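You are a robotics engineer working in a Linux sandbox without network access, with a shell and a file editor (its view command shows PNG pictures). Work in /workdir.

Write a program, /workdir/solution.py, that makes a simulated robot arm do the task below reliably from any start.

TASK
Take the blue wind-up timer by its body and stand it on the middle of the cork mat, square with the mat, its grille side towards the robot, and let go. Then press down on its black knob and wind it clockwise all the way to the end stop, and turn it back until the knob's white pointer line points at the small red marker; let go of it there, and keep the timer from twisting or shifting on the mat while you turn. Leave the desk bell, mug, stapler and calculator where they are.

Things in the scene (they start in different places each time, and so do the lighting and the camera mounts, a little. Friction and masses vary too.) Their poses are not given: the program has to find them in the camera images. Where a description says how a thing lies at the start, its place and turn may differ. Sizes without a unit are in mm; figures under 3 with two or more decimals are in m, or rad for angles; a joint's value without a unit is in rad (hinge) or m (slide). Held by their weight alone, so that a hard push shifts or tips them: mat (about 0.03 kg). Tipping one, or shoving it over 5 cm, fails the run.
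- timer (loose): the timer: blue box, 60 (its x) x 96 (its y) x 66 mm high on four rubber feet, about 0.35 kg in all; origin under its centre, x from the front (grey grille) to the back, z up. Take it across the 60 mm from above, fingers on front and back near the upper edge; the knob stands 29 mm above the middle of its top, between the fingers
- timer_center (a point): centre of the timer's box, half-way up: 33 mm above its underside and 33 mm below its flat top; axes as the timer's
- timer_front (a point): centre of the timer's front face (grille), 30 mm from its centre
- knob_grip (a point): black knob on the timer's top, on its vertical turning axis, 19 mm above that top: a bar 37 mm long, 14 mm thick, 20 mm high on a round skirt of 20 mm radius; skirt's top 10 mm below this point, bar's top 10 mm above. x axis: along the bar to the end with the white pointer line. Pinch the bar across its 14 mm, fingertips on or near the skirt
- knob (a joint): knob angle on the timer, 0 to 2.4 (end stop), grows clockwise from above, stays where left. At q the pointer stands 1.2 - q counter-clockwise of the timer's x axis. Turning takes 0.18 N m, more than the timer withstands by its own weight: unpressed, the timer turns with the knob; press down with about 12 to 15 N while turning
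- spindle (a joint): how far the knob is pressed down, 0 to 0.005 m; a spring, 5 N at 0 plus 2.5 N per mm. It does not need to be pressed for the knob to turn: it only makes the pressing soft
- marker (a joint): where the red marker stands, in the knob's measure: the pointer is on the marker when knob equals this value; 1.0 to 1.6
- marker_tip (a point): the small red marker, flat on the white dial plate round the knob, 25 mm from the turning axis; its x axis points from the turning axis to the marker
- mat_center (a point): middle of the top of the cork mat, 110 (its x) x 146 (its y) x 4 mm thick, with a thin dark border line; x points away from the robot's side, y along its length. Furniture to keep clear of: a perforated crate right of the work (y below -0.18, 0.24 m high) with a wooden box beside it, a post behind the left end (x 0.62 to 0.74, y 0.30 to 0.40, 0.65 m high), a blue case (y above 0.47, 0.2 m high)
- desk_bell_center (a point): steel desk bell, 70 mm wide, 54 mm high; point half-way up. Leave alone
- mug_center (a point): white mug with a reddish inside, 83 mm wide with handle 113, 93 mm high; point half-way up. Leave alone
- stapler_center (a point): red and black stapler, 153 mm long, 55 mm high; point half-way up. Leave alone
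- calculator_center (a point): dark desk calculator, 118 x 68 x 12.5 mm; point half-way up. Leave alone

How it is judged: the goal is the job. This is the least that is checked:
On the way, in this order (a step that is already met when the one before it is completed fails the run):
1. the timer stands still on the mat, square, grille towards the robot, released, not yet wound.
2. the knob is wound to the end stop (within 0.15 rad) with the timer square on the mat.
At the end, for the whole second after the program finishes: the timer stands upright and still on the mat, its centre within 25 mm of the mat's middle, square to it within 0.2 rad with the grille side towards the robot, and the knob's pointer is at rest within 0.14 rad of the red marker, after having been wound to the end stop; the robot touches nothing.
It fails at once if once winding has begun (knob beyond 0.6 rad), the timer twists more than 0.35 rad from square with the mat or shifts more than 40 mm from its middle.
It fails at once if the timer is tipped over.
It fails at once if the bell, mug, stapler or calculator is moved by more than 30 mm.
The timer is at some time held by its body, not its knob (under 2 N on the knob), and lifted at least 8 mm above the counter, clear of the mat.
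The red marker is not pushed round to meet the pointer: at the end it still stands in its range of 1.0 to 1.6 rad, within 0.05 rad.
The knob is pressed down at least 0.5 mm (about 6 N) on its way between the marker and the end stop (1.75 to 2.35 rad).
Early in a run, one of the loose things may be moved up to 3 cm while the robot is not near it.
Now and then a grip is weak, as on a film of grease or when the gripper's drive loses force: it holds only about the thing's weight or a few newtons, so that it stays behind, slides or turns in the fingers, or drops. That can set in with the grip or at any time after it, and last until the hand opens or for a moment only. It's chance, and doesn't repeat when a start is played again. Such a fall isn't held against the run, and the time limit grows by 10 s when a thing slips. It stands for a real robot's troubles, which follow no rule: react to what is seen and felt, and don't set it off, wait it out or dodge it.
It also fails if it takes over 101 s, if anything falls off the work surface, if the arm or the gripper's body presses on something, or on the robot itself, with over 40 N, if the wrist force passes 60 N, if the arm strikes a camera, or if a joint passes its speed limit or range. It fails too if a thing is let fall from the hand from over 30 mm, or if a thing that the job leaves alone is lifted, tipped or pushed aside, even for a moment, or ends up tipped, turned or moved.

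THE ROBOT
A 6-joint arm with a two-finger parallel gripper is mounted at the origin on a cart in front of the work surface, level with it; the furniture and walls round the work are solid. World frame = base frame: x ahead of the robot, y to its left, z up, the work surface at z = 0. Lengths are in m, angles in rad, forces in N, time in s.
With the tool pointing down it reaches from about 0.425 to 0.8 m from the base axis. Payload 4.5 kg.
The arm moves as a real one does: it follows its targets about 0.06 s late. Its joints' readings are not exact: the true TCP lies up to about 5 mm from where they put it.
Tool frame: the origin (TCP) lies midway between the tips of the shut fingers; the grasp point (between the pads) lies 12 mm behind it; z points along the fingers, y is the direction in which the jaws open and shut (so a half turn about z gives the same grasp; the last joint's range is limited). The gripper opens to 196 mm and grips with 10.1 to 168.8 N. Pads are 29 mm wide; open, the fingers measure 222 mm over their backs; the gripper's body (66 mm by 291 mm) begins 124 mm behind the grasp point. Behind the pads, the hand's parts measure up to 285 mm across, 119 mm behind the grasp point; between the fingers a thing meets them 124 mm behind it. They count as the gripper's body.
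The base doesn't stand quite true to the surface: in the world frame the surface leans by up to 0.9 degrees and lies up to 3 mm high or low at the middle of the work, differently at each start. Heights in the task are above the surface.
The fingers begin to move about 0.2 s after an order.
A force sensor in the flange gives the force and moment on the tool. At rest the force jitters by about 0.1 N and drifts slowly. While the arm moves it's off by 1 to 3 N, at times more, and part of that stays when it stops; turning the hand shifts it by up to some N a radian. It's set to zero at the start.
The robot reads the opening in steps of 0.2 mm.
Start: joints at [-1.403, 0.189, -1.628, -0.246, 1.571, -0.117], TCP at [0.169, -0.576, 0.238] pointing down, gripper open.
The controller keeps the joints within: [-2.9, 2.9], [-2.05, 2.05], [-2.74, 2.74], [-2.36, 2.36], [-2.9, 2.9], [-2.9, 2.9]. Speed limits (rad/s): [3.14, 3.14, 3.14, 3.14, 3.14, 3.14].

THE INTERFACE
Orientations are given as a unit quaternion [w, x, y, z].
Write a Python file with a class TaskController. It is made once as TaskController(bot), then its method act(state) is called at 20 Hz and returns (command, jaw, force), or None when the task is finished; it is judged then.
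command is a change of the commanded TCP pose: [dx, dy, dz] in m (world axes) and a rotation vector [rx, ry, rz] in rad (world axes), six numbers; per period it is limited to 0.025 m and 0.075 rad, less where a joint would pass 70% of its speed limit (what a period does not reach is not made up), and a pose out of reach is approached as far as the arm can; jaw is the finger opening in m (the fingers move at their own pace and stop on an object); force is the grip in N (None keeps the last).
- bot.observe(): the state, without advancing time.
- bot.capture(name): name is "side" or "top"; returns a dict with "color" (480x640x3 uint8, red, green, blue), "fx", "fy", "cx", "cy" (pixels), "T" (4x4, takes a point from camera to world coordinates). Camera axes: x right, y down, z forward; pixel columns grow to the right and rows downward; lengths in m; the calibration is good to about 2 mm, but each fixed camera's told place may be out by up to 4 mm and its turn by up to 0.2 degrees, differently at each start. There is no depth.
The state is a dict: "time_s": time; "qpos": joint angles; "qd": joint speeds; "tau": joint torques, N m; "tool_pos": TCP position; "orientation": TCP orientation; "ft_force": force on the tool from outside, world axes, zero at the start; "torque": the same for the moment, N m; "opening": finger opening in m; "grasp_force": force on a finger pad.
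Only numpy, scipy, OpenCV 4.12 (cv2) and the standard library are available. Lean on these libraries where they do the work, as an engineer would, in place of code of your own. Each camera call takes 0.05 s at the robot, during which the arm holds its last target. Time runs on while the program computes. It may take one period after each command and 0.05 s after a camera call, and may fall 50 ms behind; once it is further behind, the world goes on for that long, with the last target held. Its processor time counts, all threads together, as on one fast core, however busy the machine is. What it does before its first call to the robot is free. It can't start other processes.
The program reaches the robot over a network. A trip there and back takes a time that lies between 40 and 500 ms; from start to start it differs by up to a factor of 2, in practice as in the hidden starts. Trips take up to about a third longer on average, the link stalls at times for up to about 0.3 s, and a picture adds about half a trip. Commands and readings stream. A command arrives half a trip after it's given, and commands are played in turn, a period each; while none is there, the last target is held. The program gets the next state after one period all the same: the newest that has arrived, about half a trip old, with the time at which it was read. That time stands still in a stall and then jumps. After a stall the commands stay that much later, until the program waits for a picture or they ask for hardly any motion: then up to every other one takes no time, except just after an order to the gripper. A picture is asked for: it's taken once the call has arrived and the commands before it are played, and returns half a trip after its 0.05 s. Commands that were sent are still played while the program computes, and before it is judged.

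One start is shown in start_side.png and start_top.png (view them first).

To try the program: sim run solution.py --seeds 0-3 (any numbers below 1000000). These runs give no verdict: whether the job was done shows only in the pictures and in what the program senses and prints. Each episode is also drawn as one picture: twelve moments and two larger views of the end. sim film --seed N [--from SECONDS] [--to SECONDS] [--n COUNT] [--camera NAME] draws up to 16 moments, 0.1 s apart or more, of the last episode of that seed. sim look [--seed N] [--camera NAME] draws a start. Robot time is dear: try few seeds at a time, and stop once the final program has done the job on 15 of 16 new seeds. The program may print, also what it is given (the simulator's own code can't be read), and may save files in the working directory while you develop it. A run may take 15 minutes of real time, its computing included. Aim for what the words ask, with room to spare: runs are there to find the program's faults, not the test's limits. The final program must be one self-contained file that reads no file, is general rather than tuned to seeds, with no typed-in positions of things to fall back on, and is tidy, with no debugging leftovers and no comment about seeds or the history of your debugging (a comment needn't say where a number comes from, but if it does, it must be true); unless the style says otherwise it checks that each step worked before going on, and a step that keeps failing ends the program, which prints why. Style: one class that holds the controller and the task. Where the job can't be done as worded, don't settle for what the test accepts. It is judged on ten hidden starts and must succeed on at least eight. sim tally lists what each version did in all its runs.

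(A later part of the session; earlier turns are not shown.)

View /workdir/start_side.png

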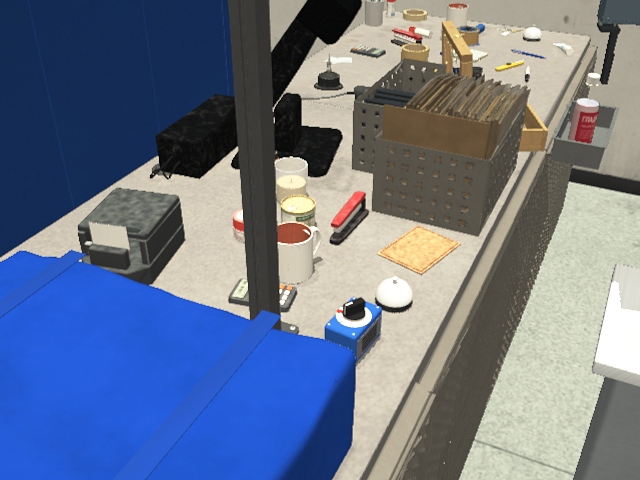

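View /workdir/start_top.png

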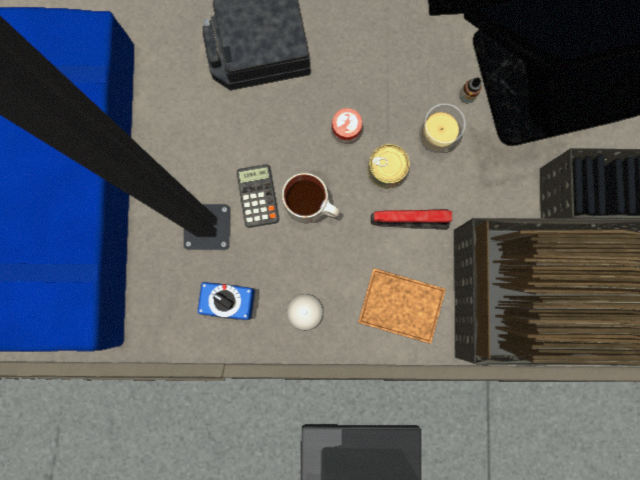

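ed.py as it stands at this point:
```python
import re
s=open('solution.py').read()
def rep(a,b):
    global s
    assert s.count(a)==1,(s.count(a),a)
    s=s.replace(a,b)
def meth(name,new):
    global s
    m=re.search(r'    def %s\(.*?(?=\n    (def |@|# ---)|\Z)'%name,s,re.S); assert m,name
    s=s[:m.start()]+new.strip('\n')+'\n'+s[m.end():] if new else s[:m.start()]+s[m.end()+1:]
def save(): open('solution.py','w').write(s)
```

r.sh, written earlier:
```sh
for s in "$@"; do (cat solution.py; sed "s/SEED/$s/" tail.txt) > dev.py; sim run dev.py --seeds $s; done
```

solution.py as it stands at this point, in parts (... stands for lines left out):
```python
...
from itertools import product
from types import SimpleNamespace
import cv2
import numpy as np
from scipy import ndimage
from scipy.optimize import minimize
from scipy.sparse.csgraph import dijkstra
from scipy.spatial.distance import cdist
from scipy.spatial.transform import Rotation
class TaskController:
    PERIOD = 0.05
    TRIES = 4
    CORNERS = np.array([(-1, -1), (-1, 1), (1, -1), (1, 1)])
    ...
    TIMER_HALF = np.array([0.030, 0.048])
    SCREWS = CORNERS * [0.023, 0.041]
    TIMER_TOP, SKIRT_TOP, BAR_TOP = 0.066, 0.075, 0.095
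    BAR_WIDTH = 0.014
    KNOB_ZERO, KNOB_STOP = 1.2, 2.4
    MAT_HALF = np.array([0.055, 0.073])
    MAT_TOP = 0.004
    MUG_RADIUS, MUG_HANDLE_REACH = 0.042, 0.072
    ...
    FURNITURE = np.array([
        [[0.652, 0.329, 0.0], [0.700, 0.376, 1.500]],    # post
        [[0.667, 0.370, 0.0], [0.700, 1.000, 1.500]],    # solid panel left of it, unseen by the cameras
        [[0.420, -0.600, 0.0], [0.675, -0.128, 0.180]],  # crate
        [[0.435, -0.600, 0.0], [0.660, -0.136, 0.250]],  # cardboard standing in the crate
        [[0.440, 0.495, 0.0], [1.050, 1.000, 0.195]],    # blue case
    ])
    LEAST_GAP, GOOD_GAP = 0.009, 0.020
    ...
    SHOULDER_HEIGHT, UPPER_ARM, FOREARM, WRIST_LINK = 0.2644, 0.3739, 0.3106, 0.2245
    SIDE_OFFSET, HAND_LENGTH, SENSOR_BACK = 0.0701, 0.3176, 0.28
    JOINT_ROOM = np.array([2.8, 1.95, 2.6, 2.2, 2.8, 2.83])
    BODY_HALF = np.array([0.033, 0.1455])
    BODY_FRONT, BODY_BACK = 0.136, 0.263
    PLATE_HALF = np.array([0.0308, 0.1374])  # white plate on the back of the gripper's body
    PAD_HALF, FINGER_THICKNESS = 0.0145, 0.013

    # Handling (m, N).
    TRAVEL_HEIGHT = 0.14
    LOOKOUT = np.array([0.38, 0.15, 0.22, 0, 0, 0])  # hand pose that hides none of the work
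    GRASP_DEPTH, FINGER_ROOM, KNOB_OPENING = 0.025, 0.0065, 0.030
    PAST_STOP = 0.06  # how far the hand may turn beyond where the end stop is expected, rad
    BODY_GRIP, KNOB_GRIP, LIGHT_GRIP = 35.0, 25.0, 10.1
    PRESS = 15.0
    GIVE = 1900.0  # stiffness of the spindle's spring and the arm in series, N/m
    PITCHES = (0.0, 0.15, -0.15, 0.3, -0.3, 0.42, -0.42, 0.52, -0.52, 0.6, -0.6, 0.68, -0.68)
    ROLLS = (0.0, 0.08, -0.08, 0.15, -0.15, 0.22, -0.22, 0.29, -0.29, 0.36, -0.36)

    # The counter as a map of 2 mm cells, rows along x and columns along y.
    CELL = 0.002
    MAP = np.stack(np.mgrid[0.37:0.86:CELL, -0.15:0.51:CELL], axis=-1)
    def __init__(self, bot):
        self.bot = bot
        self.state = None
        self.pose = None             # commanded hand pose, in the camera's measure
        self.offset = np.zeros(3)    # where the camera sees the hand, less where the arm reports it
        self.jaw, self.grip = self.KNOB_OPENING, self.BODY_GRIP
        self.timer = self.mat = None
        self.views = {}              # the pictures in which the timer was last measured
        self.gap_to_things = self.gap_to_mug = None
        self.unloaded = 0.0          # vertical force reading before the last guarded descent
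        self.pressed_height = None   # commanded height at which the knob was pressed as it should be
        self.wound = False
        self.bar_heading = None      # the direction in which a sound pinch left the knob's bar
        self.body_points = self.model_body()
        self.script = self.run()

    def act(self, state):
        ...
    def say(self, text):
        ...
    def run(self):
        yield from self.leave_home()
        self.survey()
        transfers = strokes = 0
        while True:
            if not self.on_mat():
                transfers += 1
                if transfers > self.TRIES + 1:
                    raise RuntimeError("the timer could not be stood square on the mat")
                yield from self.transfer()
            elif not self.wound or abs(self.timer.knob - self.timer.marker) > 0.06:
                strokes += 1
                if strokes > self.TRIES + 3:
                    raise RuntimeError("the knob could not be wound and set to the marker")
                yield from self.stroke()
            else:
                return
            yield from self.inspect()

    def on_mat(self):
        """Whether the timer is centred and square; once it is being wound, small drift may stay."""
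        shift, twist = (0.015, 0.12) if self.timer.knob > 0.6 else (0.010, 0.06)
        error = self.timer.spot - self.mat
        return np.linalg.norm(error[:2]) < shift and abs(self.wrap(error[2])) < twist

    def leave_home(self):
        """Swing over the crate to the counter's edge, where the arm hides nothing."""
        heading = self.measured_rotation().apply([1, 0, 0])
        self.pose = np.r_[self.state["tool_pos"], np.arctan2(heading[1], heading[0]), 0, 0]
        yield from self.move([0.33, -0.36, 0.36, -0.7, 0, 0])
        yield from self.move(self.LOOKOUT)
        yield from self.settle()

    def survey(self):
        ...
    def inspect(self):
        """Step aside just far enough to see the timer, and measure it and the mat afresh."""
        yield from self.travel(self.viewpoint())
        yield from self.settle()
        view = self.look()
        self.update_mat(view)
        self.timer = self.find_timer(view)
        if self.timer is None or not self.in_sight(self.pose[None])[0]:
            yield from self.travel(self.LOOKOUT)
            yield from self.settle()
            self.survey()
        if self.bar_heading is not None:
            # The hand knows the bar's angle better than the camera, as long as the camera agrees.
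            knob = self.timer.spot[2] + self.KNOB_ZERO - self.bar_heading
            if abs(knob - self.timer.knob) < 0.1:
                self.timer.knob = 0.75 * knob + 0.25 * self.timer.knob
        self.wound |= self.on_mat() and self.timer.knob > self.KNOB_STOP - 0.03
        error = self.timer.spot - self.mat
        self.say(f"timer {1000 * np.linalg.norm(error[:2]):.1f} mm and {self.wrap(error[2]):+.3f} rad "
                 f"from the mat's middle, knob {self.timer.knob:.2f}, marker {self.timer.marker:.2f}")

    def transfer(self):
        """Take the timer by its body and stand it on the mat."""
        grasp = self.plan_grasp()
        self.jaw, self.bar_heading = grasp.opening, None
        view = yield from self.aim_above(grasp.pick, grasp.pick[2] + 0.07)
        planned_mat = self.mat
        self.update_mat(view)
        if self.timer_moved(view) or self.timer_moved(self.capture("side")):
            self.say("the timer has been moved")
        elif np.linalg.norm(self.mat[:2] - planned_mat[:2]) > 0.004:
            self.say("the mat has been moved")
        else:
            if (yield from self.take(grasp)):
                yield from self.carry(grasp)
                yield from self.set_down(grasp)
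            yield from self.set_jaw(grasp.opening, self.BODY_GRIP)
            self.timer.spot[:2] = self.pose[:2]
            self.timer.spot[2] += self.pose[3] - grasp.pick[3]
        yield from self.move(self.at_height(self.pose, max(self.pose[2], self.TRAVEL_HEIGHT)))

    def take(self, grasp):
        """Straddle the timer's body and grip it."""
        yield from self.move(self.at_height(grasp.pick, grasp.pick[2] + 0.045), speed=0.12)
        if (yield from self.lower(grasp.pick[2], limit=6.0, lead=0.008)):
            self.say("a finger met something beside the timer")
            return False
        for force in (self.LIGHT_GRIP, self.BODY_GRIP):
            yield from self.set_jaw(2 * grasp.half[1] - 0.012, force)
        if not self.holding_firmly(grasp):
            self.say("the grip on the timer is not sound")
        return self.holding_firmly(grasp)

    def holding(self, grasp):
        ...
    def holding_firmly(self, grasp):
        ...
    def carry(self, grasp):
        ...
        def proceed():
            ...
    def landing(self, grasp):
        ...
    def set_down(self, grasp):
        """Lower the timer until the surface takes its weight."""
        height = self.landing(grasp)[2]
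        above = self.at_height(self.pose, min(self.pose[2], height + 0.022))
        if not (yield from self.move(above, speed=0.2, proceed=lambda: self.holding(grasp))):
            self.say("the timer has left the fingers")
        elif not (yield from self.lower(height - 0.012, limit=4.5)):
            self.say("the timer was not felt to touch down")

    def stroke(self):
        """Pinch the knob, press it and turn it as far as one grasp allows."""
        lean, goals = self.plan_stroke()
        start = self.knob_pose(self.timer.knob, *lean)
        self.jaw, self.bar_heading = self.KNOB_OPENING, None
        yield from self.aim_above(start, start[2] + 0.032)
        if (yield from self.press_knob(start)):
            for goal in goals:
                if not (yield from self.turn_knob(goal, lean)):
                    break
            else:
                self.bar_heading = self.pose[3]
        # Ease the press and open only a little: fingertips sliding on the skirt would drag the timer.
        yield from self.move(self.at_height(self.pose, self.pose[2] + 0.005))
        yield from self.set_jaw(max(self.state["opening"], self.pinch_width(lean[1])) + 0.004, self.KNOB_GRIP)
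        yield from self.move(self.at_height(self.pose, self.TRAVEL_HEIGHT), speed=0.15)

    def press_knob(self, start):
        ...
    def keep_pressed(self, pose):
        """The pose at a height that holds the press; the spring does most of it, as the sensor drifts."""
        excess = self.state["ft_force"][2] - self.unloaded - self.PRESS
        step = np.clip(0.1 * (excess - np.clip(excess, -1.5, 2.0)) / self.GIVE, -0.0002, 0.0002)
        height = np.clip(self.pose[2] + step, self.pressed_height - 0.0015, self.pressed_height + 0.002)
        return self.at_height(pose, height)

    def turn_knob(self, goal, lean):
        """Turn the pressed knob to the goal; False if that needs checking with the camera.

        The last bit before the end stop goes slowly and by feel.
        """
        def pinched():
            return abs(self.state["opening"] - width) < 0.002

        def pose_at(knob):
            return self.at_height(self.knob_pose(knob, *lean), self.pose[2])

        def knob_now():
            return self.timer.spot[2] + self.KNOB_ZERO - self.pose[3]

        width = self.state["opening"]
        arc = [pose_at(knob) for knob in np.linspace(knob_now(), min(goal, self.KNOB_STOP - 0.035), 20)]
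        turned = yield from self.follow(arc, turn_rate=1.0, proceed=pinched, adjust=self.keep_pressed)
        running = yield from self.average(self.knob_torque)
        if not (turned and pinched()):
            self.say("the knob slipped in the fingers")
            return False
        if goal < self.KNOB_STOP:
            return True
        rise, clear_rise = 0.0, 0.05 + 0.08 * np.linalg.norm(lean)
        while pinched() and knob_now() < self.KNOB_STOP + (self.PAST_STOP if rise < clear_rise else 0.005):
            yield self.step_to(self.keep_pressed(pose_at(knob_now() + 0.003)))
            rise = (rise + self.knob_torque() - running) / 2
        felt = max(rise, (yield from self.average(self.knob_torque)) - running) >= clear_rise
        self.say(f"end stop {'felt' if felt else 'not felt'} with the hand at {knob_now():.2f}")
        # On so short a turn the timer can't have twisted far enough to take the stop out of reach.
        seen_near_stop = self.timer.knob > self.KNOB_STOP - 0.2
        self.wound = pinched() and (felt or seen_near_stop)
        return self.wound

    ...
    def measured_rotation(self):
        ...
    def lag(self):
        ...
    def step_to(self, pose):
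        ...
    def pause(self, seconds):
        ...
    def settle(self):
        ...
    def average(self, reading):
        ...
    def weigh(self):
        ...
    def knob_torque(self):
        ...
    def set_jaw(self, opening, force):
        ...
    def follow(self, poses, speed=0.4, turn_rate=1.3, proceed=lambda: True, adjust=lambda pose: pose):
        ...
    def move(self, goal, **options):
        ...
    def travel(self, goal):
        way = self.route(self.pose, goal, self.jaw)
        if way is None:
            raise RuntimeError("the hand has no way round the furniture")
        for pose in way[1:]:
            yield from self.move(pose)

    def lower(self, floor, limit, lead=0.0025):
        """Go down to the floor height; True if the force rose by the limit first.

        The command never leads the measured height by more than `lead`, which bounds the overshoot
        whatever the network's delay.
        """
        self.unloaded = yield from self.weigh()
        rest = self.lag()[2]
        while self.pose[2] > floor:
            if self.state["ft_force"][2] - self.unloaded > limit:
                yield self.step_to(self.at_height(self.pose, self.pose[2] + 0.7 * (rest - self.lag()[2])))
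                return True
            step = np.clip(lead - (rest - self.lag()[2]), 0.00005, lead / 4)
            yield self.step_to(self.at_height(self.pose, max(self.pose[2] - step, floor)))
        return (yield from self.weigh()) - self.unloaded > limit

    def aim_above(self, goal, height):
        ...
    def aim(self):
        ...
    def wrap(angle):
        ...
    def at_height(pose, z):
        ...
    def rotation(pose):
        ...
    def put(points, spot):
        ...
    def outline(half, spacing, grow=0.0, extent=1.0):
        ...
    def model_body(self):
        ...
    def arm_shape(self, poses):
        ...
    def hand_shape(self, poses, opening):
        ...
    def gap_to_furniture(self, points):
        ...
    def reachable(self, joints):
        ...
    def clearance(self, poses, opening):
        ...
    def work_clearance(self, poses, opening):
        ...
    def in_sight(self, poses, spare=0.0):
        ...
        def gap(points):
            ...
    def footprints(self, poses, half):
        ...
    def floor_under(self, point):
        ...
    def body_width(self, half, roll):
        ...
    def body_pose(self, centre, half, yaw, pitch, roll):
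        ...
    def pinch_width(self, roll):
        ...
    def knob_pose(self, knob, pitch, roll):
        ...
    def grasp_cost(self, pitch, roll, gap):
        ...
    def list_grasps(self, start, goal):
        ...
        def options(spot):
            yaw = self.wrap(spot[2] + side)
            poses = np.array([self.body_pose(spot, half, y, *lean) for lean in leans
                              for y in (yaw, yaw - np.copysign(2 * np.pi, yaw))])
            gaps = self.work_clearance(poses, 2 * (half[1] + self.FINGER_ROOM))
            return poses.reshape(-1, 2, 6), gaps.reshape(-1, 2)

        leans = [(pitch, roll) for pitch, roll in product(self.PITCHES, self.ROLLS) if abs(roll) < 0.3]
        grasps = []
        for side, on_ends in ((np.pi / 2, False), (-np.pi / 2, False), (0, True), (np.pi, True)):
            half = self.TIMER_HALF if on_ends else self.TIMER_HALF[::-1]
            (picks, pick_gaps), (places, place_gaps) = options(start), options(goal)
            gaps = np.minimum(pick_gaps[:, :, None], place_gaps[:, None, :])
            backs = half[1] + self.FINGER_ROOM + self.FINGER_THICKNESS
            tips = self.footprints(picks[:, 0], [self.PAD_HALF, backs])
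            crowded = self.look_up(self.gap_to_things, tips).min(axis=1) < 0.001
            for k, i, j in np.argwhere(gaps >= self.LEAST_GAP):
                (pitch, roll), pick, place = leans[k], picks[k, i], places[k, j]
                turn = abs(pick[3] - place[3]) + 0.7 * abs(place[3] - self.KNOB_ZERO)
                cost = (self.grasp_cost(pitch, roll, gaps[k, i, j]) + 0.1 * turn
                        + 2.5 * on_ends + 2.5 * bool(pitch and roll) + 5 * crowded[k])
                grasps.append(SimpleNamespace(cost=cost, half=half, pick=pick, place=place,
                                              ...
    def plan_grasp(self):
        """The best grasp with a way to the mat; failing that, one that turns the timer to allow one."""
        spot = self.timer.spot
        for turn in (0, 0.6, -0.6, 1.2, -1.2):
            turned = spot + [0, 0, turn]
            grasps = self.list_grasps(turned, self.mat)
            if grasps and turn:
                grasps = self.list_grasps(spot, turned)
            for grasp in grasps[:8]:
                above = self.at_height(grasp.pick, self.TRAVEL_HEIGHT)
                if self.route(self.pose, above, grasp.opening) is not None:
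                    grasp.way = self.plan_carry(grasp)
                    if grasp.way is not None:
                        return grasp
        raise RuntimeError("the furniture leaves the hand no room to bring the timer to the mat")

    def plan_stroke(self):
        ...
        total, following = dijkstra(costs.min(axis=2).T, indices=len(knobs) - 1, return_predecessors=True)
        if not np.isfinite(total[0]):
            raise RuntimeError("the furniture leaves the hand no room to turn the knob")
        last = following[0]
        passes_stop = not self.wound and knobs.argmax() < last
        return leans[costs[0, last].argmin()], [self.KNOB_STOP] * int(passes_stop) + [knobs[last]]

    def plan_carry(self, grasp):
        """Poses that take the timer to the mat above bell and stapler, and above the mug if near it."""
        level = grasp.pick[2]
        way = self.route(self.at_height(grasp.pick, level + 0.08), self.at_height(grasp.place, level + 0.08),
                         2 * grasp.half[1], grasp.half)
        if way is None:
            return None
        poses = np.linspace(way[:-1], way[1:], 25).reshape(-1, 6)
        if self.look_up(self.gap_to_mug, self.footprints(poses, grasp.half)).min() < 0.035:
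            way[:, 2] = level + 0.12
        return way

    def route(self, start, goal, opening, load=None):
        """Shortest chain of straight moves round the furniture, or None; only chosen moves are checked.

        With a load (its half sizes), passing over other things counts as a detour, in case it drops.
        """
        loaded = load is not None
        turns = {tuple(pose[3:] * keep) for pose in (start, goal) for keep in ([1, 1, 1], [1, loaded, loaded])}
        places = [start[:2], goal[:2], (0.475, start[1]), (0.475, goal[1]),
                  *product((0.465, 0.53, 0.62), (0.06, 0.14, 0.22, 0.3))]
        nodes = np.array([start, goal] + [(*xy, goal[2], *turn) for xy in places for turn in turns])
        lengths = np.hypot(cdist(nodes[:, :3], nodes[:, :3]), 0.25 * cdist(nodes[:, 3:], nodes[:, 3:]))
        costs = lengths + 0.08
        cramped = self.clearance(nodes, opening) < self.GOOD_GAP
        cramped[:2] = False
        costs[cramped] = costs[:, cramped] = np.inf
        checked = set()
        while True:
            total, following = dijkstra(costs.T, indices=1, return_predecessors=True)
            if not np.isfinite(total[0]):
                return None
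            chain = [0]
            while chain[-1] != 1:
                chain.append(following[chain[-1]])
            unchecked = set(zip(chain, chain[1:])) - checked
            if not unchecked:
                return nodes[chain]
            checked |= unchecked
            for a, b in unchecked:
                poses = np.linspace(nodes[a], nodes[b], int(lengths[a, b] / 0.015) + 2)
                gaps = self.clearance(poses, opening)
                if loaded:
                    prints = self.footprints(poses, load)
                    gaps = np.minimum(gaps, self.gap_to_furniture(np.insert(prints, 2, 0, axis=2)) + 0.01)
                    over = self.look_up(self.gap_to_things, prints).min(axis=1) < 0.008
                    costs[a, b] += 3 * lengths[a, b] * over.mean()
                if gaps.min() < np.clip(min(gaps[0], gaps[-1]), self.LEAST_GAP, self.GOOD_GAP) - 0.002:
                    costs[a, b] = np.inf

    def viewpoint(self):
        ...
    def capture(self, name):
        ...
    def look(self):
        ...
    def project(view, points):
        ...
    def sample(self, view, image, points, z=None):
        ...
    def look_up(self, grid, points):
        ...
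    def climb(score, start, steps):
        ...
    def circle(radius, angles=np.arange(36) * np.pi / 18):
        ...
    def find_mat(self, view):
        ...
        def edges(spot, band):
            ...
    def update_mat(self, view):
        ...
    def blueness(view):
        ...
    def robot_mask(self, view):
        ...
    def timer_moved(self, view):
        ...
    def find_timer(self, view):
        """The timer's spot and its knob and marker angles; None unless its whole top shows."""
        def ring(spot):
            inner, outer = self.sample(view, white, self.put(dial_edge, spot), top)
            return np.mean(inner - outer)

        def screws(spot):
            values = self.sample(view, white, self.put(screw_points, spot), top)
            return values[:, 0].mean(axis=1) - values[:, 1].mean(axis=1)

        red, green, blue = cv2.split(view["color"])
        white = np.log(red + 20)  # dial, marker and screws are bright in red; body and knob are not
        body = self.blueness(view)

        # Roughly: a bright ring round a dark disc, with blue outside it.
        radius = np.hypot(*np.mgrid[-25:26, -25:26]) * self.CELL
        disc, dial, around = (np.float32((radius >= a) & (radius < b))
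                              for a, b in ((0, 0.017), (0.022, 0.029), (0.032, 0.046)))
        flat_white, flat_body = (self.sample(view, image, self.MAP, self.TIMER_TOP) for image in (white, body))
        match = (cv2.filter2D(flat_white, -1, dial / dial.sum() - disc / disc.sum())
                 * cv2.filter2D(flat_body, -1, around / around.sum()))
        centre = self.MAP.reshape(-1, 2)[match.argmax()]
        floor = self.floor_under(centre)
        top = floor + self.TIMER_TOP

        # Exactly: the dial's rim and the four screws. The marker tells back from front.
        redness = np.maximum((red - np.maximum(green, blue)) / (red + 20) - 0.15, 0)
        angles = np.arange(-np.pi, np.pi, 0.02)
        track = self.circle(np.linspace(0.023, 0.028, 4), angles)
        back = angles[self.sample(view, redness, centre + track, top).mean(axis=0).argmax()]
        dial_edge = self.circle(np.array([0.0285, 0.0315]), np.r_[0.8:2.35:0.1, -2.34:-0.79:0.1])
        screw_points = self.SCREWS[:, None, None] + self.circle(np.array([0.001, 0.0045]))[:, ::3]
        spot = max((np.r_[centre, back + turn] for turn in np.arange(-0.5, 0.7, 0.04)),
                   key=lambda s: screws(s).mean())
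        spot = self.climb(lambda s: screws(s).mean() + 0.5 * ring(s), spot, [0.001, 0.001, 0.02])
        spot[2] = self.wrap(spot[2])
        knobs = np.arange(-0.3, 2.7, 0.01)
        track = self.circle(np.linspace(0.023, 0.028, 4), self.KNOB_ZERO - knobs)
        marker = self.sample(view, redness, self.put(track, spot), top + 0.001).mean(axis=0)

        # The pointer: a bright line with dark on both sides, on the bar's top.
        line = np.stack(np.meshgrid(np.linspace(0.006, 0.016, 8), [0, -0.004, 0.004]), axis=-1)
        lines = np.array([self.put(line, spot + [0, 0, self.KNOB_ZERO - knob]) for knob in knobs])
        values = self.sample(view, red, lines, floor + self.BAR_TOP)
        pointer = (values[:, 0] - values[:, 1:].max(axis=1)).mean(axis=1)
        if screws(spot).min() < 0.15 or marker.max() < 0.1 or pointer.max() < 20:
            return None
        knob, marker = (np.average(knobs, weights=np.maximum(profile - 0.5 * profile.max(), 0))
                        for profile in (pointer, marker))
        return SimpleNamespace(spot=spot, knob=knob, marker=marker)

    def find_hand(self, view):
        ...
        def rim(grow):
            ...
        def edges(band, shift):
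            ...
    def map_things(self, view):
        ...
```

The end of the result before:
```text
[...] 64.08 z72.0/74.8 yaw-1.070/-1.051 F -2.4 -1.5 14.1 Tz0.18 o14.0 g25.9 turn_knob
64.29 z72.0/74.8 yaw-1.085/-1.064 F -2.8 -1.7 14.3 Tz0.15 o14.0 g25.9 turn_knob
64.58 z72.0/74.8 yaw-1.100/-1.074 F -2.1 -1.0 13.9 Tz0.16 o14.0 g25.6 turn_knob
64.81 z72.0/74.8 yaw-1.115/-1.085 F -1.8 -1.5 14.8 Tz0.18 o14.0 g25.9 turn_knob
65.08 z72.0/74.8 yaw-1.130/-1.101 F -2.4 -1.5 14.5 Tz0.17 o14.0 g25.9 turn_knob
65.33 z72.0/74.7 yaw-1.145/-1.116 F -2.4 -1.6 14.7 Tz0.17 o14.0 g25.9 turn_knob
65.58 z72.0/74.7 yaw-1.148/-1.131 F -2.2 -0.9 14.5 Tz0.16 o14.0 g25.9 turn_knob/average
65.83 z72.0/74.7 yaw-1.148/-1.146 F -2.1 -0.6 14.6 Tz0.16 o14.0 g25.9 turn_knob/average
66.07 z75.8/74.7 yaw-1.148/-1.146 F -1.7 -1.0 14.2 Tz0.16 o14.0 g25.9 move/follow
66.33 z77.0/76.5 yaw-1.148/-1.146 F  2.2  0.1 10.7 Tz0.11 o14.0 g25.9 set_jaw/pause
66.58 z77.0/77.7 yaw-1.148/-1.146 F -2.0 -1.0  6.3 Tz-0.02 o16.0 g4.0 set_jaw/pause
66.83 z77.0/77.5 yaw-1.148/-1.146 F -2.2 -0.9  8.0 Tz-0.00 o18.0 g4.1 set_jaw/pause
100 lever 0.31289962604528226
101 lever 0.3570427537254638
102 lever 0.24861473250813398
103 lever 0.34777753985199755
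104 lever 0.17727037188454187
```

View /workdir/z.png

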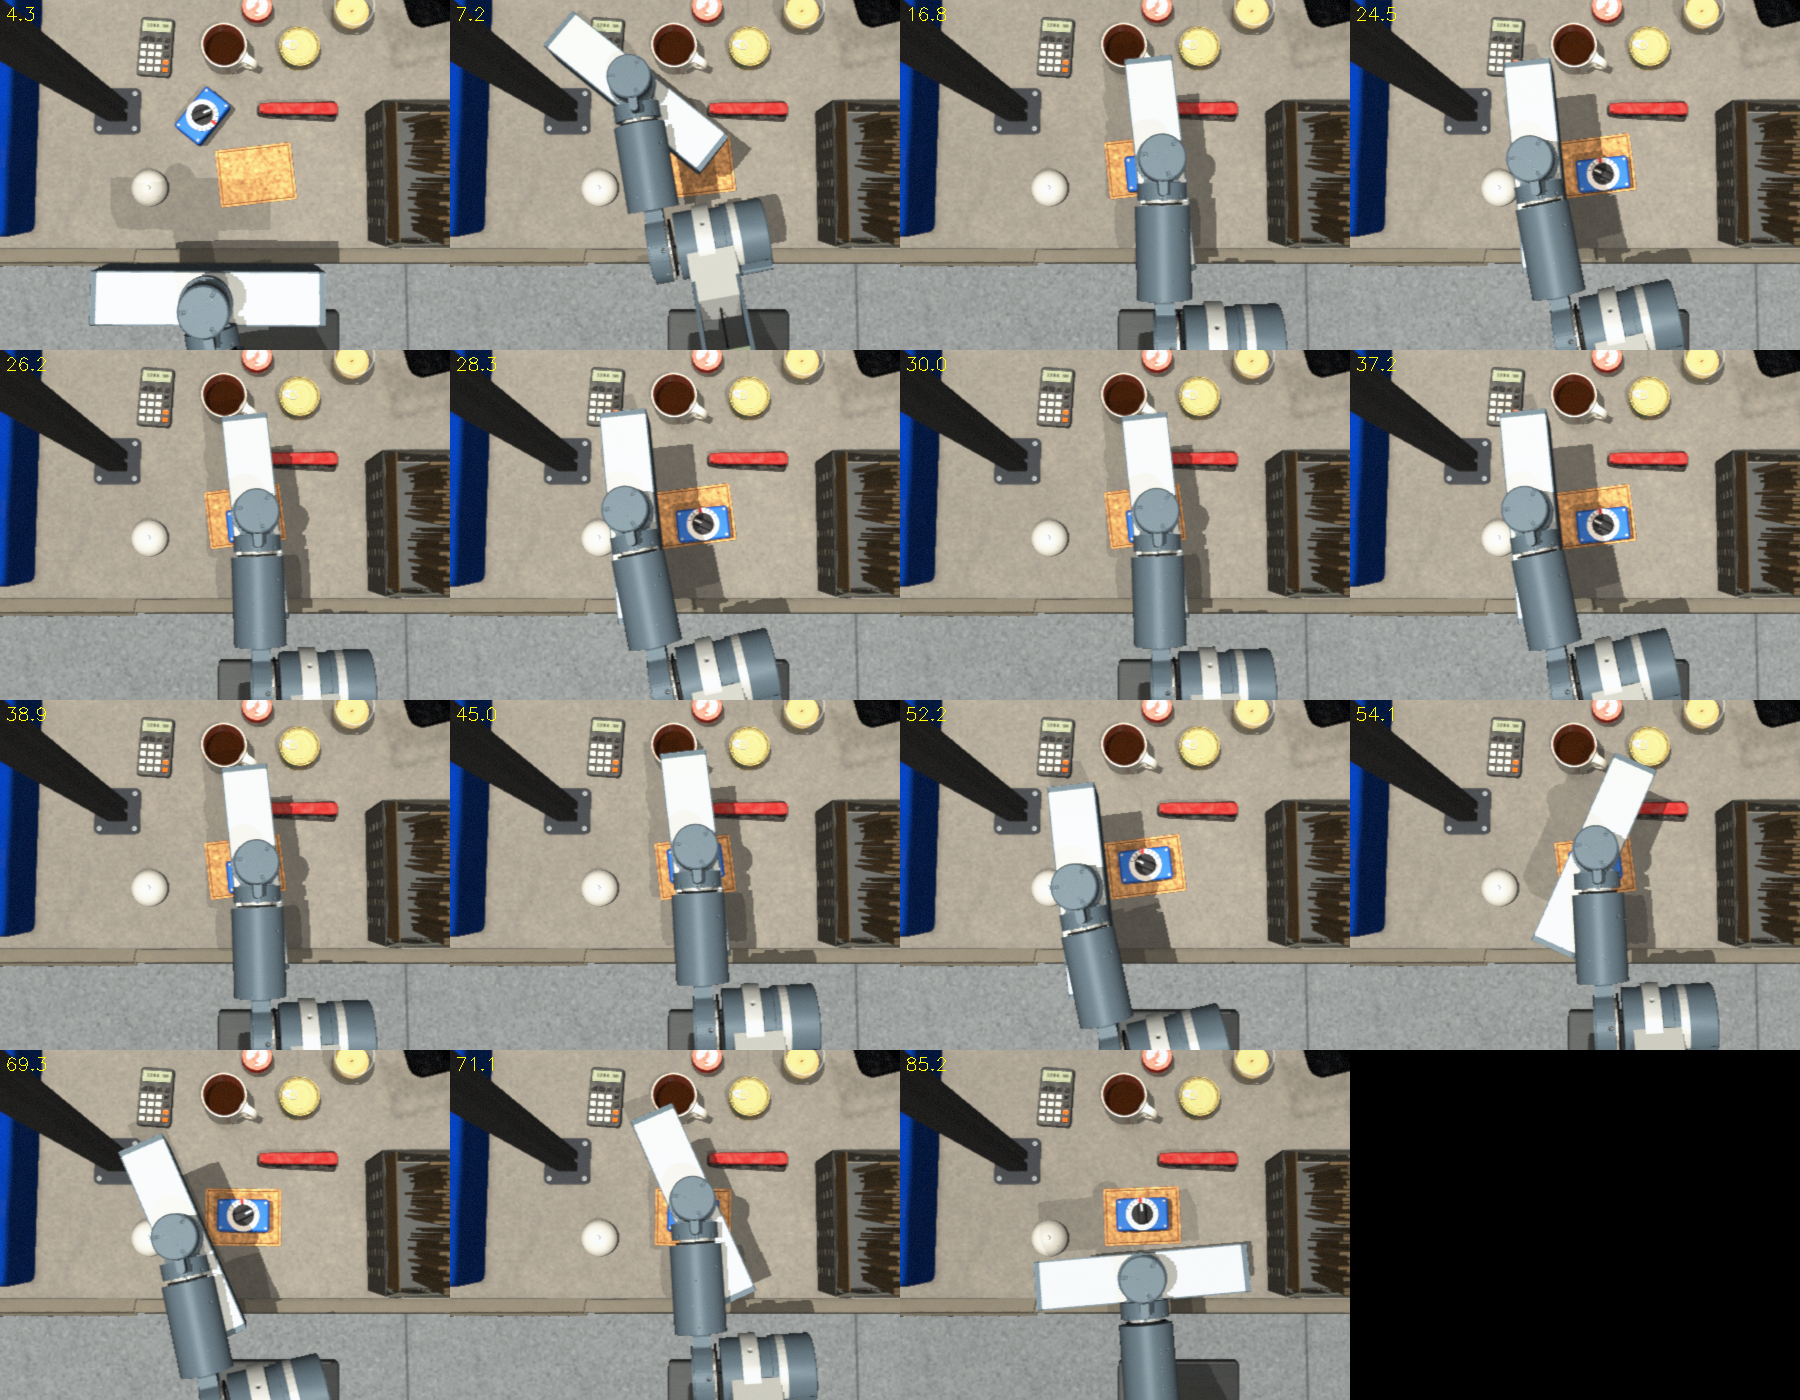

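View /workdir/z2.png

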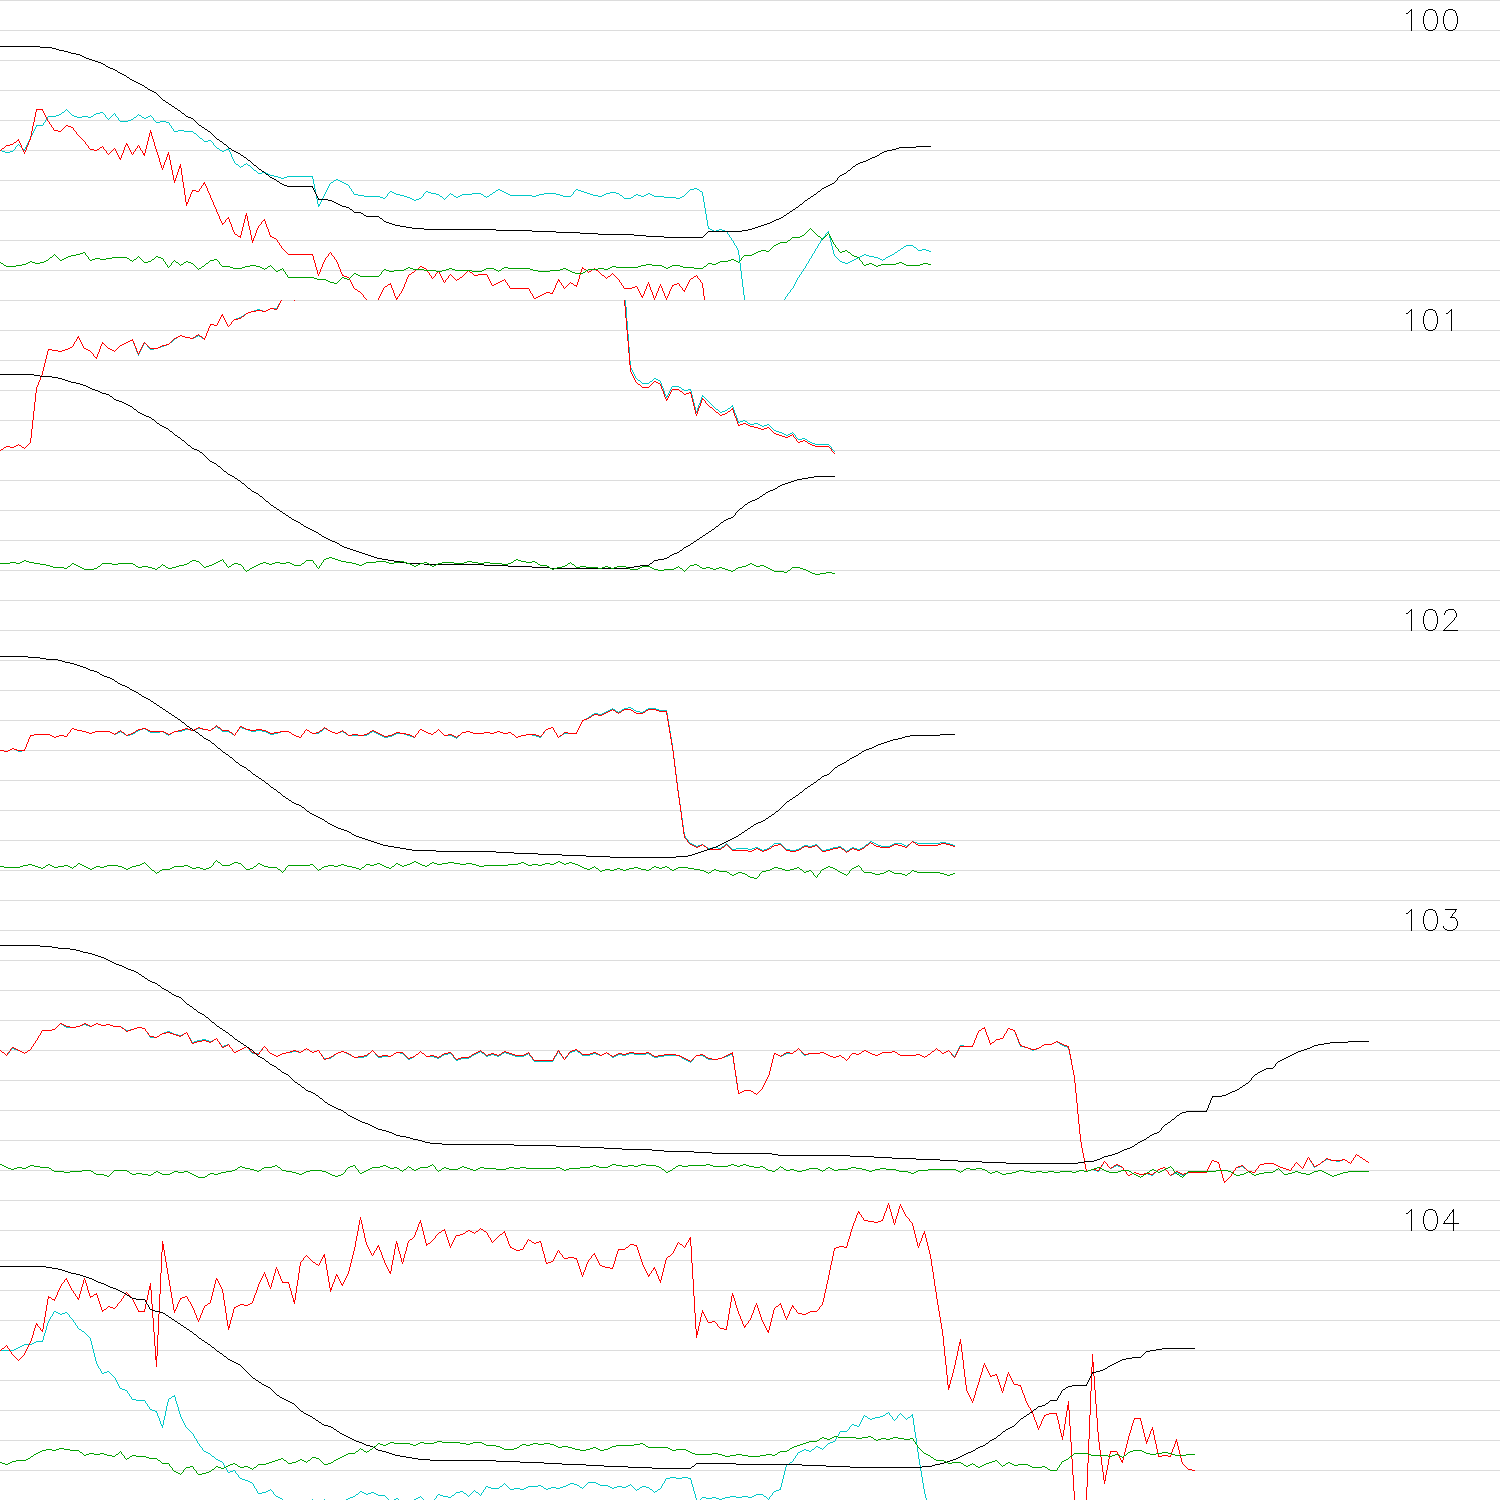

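```bash
cd /workdir; cat > e7.py <<'E'
from ed import *
rep('''        planned_mat = self.mat
        self.update_mat(view)
''','')
rep('''        elif np.linalg.norm(self.mat[:2] - planned_mat[:2]) > 0.004:
            self.say("the mat has been moved")
''','')
rep("            if (yield from self.take(grasp)):\n",'            if (yield from self.take(grasp)) and self.track_mat(grasp, self.capture("top")):\n')
meth('carry','''
    def track_mat(self, grasp, view):
        """Send the grasp's way after the mat if that has moved; False if the grasp no longer suits."""
        self.update_mat(view)
        if not grasp.to_mat or np.linalg.norm(self.mat[:2] - grasp.goal[:2]) < 0.005:
            return True
        self.say("the mat has been moved")
        for other in self.list_grasps(self.timer.spot, self.mat):
            if np.allclose(other.pick[3:], grasp.pick[3:]) and other.cost < grasp.cost + 1:
                way = self.plan_carry(other, self.pose)
                if way is not None:
                    grasp.goal, grasp.way = self.mat, way
                    return True
        return False

    def carry(self, grasp):
        """Bring the timer over its goal; if the grip weakens, only as far as the first free place."""
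        def free_below():
            below = self.landing(grasp)[None]
            at_start = np.linalg.norm(self.pose[:2] - grasp.pick[:2]) < 0.005
            empty = self.look_up(self.gap_to_things, self.footprints(below, grasp.half)).min() > 0.04
            return at_start or empty and self.clearance(below, grasp.opening)[0] > self.LEAST_GAP

        def proceed():
            return self.holding_firmly(grasp) or self.holding(grasp) and not free_below()

        while grasp.way:
            if not (yield from self.move(grasp.way.pop(0), speed=0.25, proceed=proceed)):
                self.say("the timer is slipping")
                return
            if not grasp.way:
                self.track_mat(grasp, (yield from self.aim()))
''')
rep("grasp.way = self.plan_carry(grasp)","grasp.way, grasp.to_mat = self.plan_carry(grasp, grasp.pick), not turn")
rep("def plan_carry(self, grasp):","def plan_carry(self, grasp, start):")
rep("self.route(self.at_height(grasp.pick, level + 0.08)","self.route(self.at_height(start, level + 0.08)")
rep("            way[:, 2] = level + 0.12\n        return way","            way[:, 2] = level + 0.12\n        return list(way)")
rep("cost=cost, half=half, pick=pick, place=place,","cost=cost, half=half, pick=pick, place=place, goal=goal,")
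rep('''        elif not (yield from self.lower(height - 0.012, limit=4.5)):''','''            return
        self.grip = self.LIGHT_GRIP  # lets the timer slide rather than jam when it lands
        if not (yield from self.lower(height - 0.012, limit=4.0, lead=0.002)):''')
rep("def lower(self, floor, limit, lead=0.0025):","def lower(self, floor, limit, lead):")
rep("self.pose[2] + 0.7 * (rest","self.pose[2] + 0.9 * (rest")
rep("grasp.pick[2] + 0.045), speed","grasp.pick[2] + 0.043), speed")
rep("limit=6.0, lead=0.008","limit=5.0, lead=0.006")
rep("35.0, 25.0, 10.1","35.0, 25.0, 12.0")
rep("np.clip(excess, -1.5, 2.0)","np.clip(excess, -1.0, 2.0)")
rep('''            if abs(knob - self.timer.knob) < 0.1:
                self.timer.knob = 0.75 * knob + 0.25 * self.timer.knob
''','''            if abs(knob - self.timer.knob) < 0.1:
                self.timer.knob = (knob + self.timer.knob) / 2
        self.markers = [m for m in self.markers if abs(m - self.timer.marker) < 0.06] + [self.timer.marker]
        self.timer.marker = np.mean(self.markers)
''')
rep("# The hand knows the bar's angle better than the camera, as long as the camera agrees.","# Pointer and marker are only a few pixels long, so readings that agree are averaged.")
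rep("        self.wound = False\n","        self.markers = []            # the marker's angle at each inspection\n        self.wound = False\n")
rep("                self.bar_heading = self.pose[3]\n","                self.bar_heading = self.knob_pose(min(goal, self.KNOB_STOP), *lean)[3]\n")
rep('''        arc = [pose_at(knob) for knob in np.linspace(knob_now(), min(goal, self.KNOB_STOP - 0.035), 20)]
''','''        # The bar trails the hand by the play of a slanted pinch, and the mat gives a little.
        trail = 0.12 * abs(lean[1]) * np.sign(goal - knob_now()) + 0.015 * (goal - knob_now())
        end = min(goal + trail, self.KNOB_STOP - 0.035)
        arc = [pose_at(knob) for knob in np.linspace(knob_now(), end, 20)]
''')
rep('''            elif not self.wound or abs(self.timer.knob - self.timer.marker) > 0.06:''','''            elif not (self.wound and self.on_marker()):''')
rep('''    def leave_home''','''    def on_marker(self):
        """Whether the pointer is on the marker's middle; with no time for another stroke, on the marker."""
        return abs(self.timer.knob - self.timer.marker) < (0.05 if self.state["time_s"] < 82 else 0.09)

    def leave_home''')
rep('''        flat_white, flat_body = (self.sample(view, image, self.MAP, self.TIMER_TOP) for image in (white, body))''','''        flat_white = self.sample(view, white, self.MAP, self.TIMER_TOP)
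        flat_body = self.sample(view, self.blueness(view), self.MAP, self.TIMER_TOP)''')
rep("        body = self.blueness(view)\n","")
rep('"""Shortest chain of straight moves round the furniture, or None; only chosen moves are checked.','"""Shortest chain of straight moves round the furniture, or None; moves are checked once chosen.')
save()
E
python3 e7.py
python3 - <<'E'
import sys; sys.path.insert(0,'/workdir')
import os; os.chdir('/workdir')
from ed import *
rep("        end = min(goal + trail, self.KNOB_STOP - 0.035)\n","        end = goal + trail if np.isclose(goal, self.timer.marker) else min(goal, self.KNOB_STOP - 0.035)\n")
rep('''        # The bar trails the hand by the play of a slanted pinch, and the mat gives a little.
        trail = 0.12 * abs(lean[1]) * np.sign(goal - knob_now()) + 0.015 * (goal - knob_now())
        end = goal + trail if np.isclose(goal, self.timer.marker) else min(goal, self.KNOB_STOP - 0.035)
''','''        # The bar trails the hand by the play of a slanted pinch, and the mat gives a little.
        end = goal + 0.12 * abs(lean[1]) * np.sign(goal - knob_now()) + 0.015 * (goal - knob_now())
        if self.work_clearance([pose_at(end)], width)[0] < self.GOOD_GAP:
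            end = goal
        end = min(end, self.KNOB_STOP - 0.035)
''')
save()
E
awk 'length>110{print FNR": "$0}' solution.py; bash r.sh 103 105 106 107 | grep -vE "s    (mat|hand|moved)|^1 run"
```

```text
701:         turns = {tuple(pose[3:] * keep) for pose in (start, goal) for keep in ([1, 1, 1], [1, loaded, loaded])}
seed 103: ran (86.83 s, 1.43 s of it while the program computed)
  peaks (forces smoothed over 0.04 s; joint_speed as a share of its limit): {'wrist_N': 16.69, 'joint_speed': 0.43}
  printed:
      4.3 s    timer [ 0.6572  0.1897 -2.2453] 0.14
     24.8 s    timer [0.5488 0.0959 0.1085] 0.122
     24.8 s  timer 19.5 mm and -0.008 rad from the mat's middle, knob 0.12, marker 1.10
     32.0 s  the mat has been moved
     41.6 s    timer [0.5654 0.11   0.1117] 0.133
     41.6 s  timer 1.2 mm and -0.007 rad from the mat's middle, knob 0.13, marker 1.09
     55.5 s  end stop not felt with the hand at 2.46
     58.5 s    timer [ 0.5645  0.114  -0.0057] 2.361
     58.5 s  timer 1.0 mm and -0.003 rad from the mat's middle, knob 2.36, marker 1.09
     68.0 s  end stop felt with the hand at 2.41
     73.7 s    timer [0.5671 0.1161 0.0716] 1.15
     73.7 s  timer 1.0 mm and -0.008 rad from the mat's middle, knob 1.16, marker 1.09
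     85.3 s    timer [0.5675 0.1173 0.0748] 1.091
     85.3 s  timer 1.2 mm and -0.007 rad from the mat's middle, knob 1.09, marker 1.09
     85.3 s  done
seed 103 drawn, picture: /workdir/pics/film_33_103.png
seed 105: ran (68.78 s, 2.24 s of it while the program computed)
  peaks (forces smoothed over 0.04 s; joint_speed as a share of its limit): {'wrist_N': 26.75, 'joint_speed': 0.49}
  printed:
      4.0 s    timer [0.4689 0.0024 0.2206] 0.085
     12.8 s  the grip on the timer is not sound
     15.6 s    timer [0.4678 0.0023 0.214 ] 0.11
     15.6 s  timer 383.1 mm and +0.189 rad from the mat's middle, knob 0.11, marker 1.43
     32.0 s    timer [ 0.4656  0.0019 -0.3921] 0.121
     32.0 s  timer 383.9 mm and -0.418 rad from the mat's middle, knob 0.12, marker 1.43
     49.2 s    timer [0.5424 0.3794 0.0159] 0.099
     49.2 s  timer 2.0 mm and -0.006 rad from the mat's middle, knob 0.10, marker 1.43
     62.5 s  end stop felt with the hand at 2.42
     67.3 s    timer [ 0.5417  0.3841 -0.0109] 1.395
     67.3 s  timer 3.0 mm and +0.022 rad from the mat's middle, knob 1.40, marker 1.43
     67.3 s  done
seed 105 drawn, picture: /workdir/pics/film_34_105.png
seed 106: ran (42.94 s, 1.48 s of it while the program computed)
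  peaks (forces smoothed over 0.04 s; joint_speed as a share of its limit): {'wrist_N': 17.06, 'joint_speed': 0.44}
  printed:
      4.1 s    timer [0.4821 0.24   3.0503] 0.014
     12.2 s  the mat has been moved
     23.9 s    timer [ 0.6633  0.0406 -0.2297] 0.02
     23.9 s  timer 2.8 mm and -0.007 rad from the mat's middle, knob 0.02, marker 1.41
     36.4 s  end stop felt with the hand at 2.45
     41.5 s    timer [ 0.6624  0.043  -0.258 ] 1.419
     41.5 s  timer 2.5 mm and -0.012 rad from the mat's middle, knob 1.40, marker 1.42
     41.5 s  done
seed 106 drawn, picture: /workdir/pics/film_35_106.png
seed 107: ran (59.62 s, 1.3 s of it while the program computed)
  peaks (forces smoothed over 0.04 s; joint_speed as a share of its limit): {'wrist_N': 16.36, 'joint_speed': 0.36}
  printed:
      4.2 s    timer [ 0.5084  0.0239 -2.8383] 0.307
      7.2 s  the timer has been moved
      8.9 s    timer [ 0.5101  0.0029 -2.8411] 0.293
      8.9 s  timer 200.9 mm and +3.099 rad from the mat's middle, knob 0.29, marker 1.51
     29.7 s    timer [0.5135 0.2057 0.3376] 0.284
     29.7 s  timer 3.5 mm and +0.003 rad from the mat's middle, knob 0.28, marker 1.51
     42.6 s  end stop felt with the hand at 2.44
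     47.4 s    timer [0.5125 0.2053 0.3101] 1.441
     47.4 s  timer 3.6 mm and +0.002 rad from the mat's middle, knob 1.46, marker 1.52
     58.1 s    timer [0.5129 0.2043 0.3064] 1.493
     58.1 s  timer 3.7 mm and +0.009 rad from the mat's middle, knob 1.50, marker 1.52
     58.1 s  done
seed 107 drawn, picture: /workdir/pics/film_36_107.png
```

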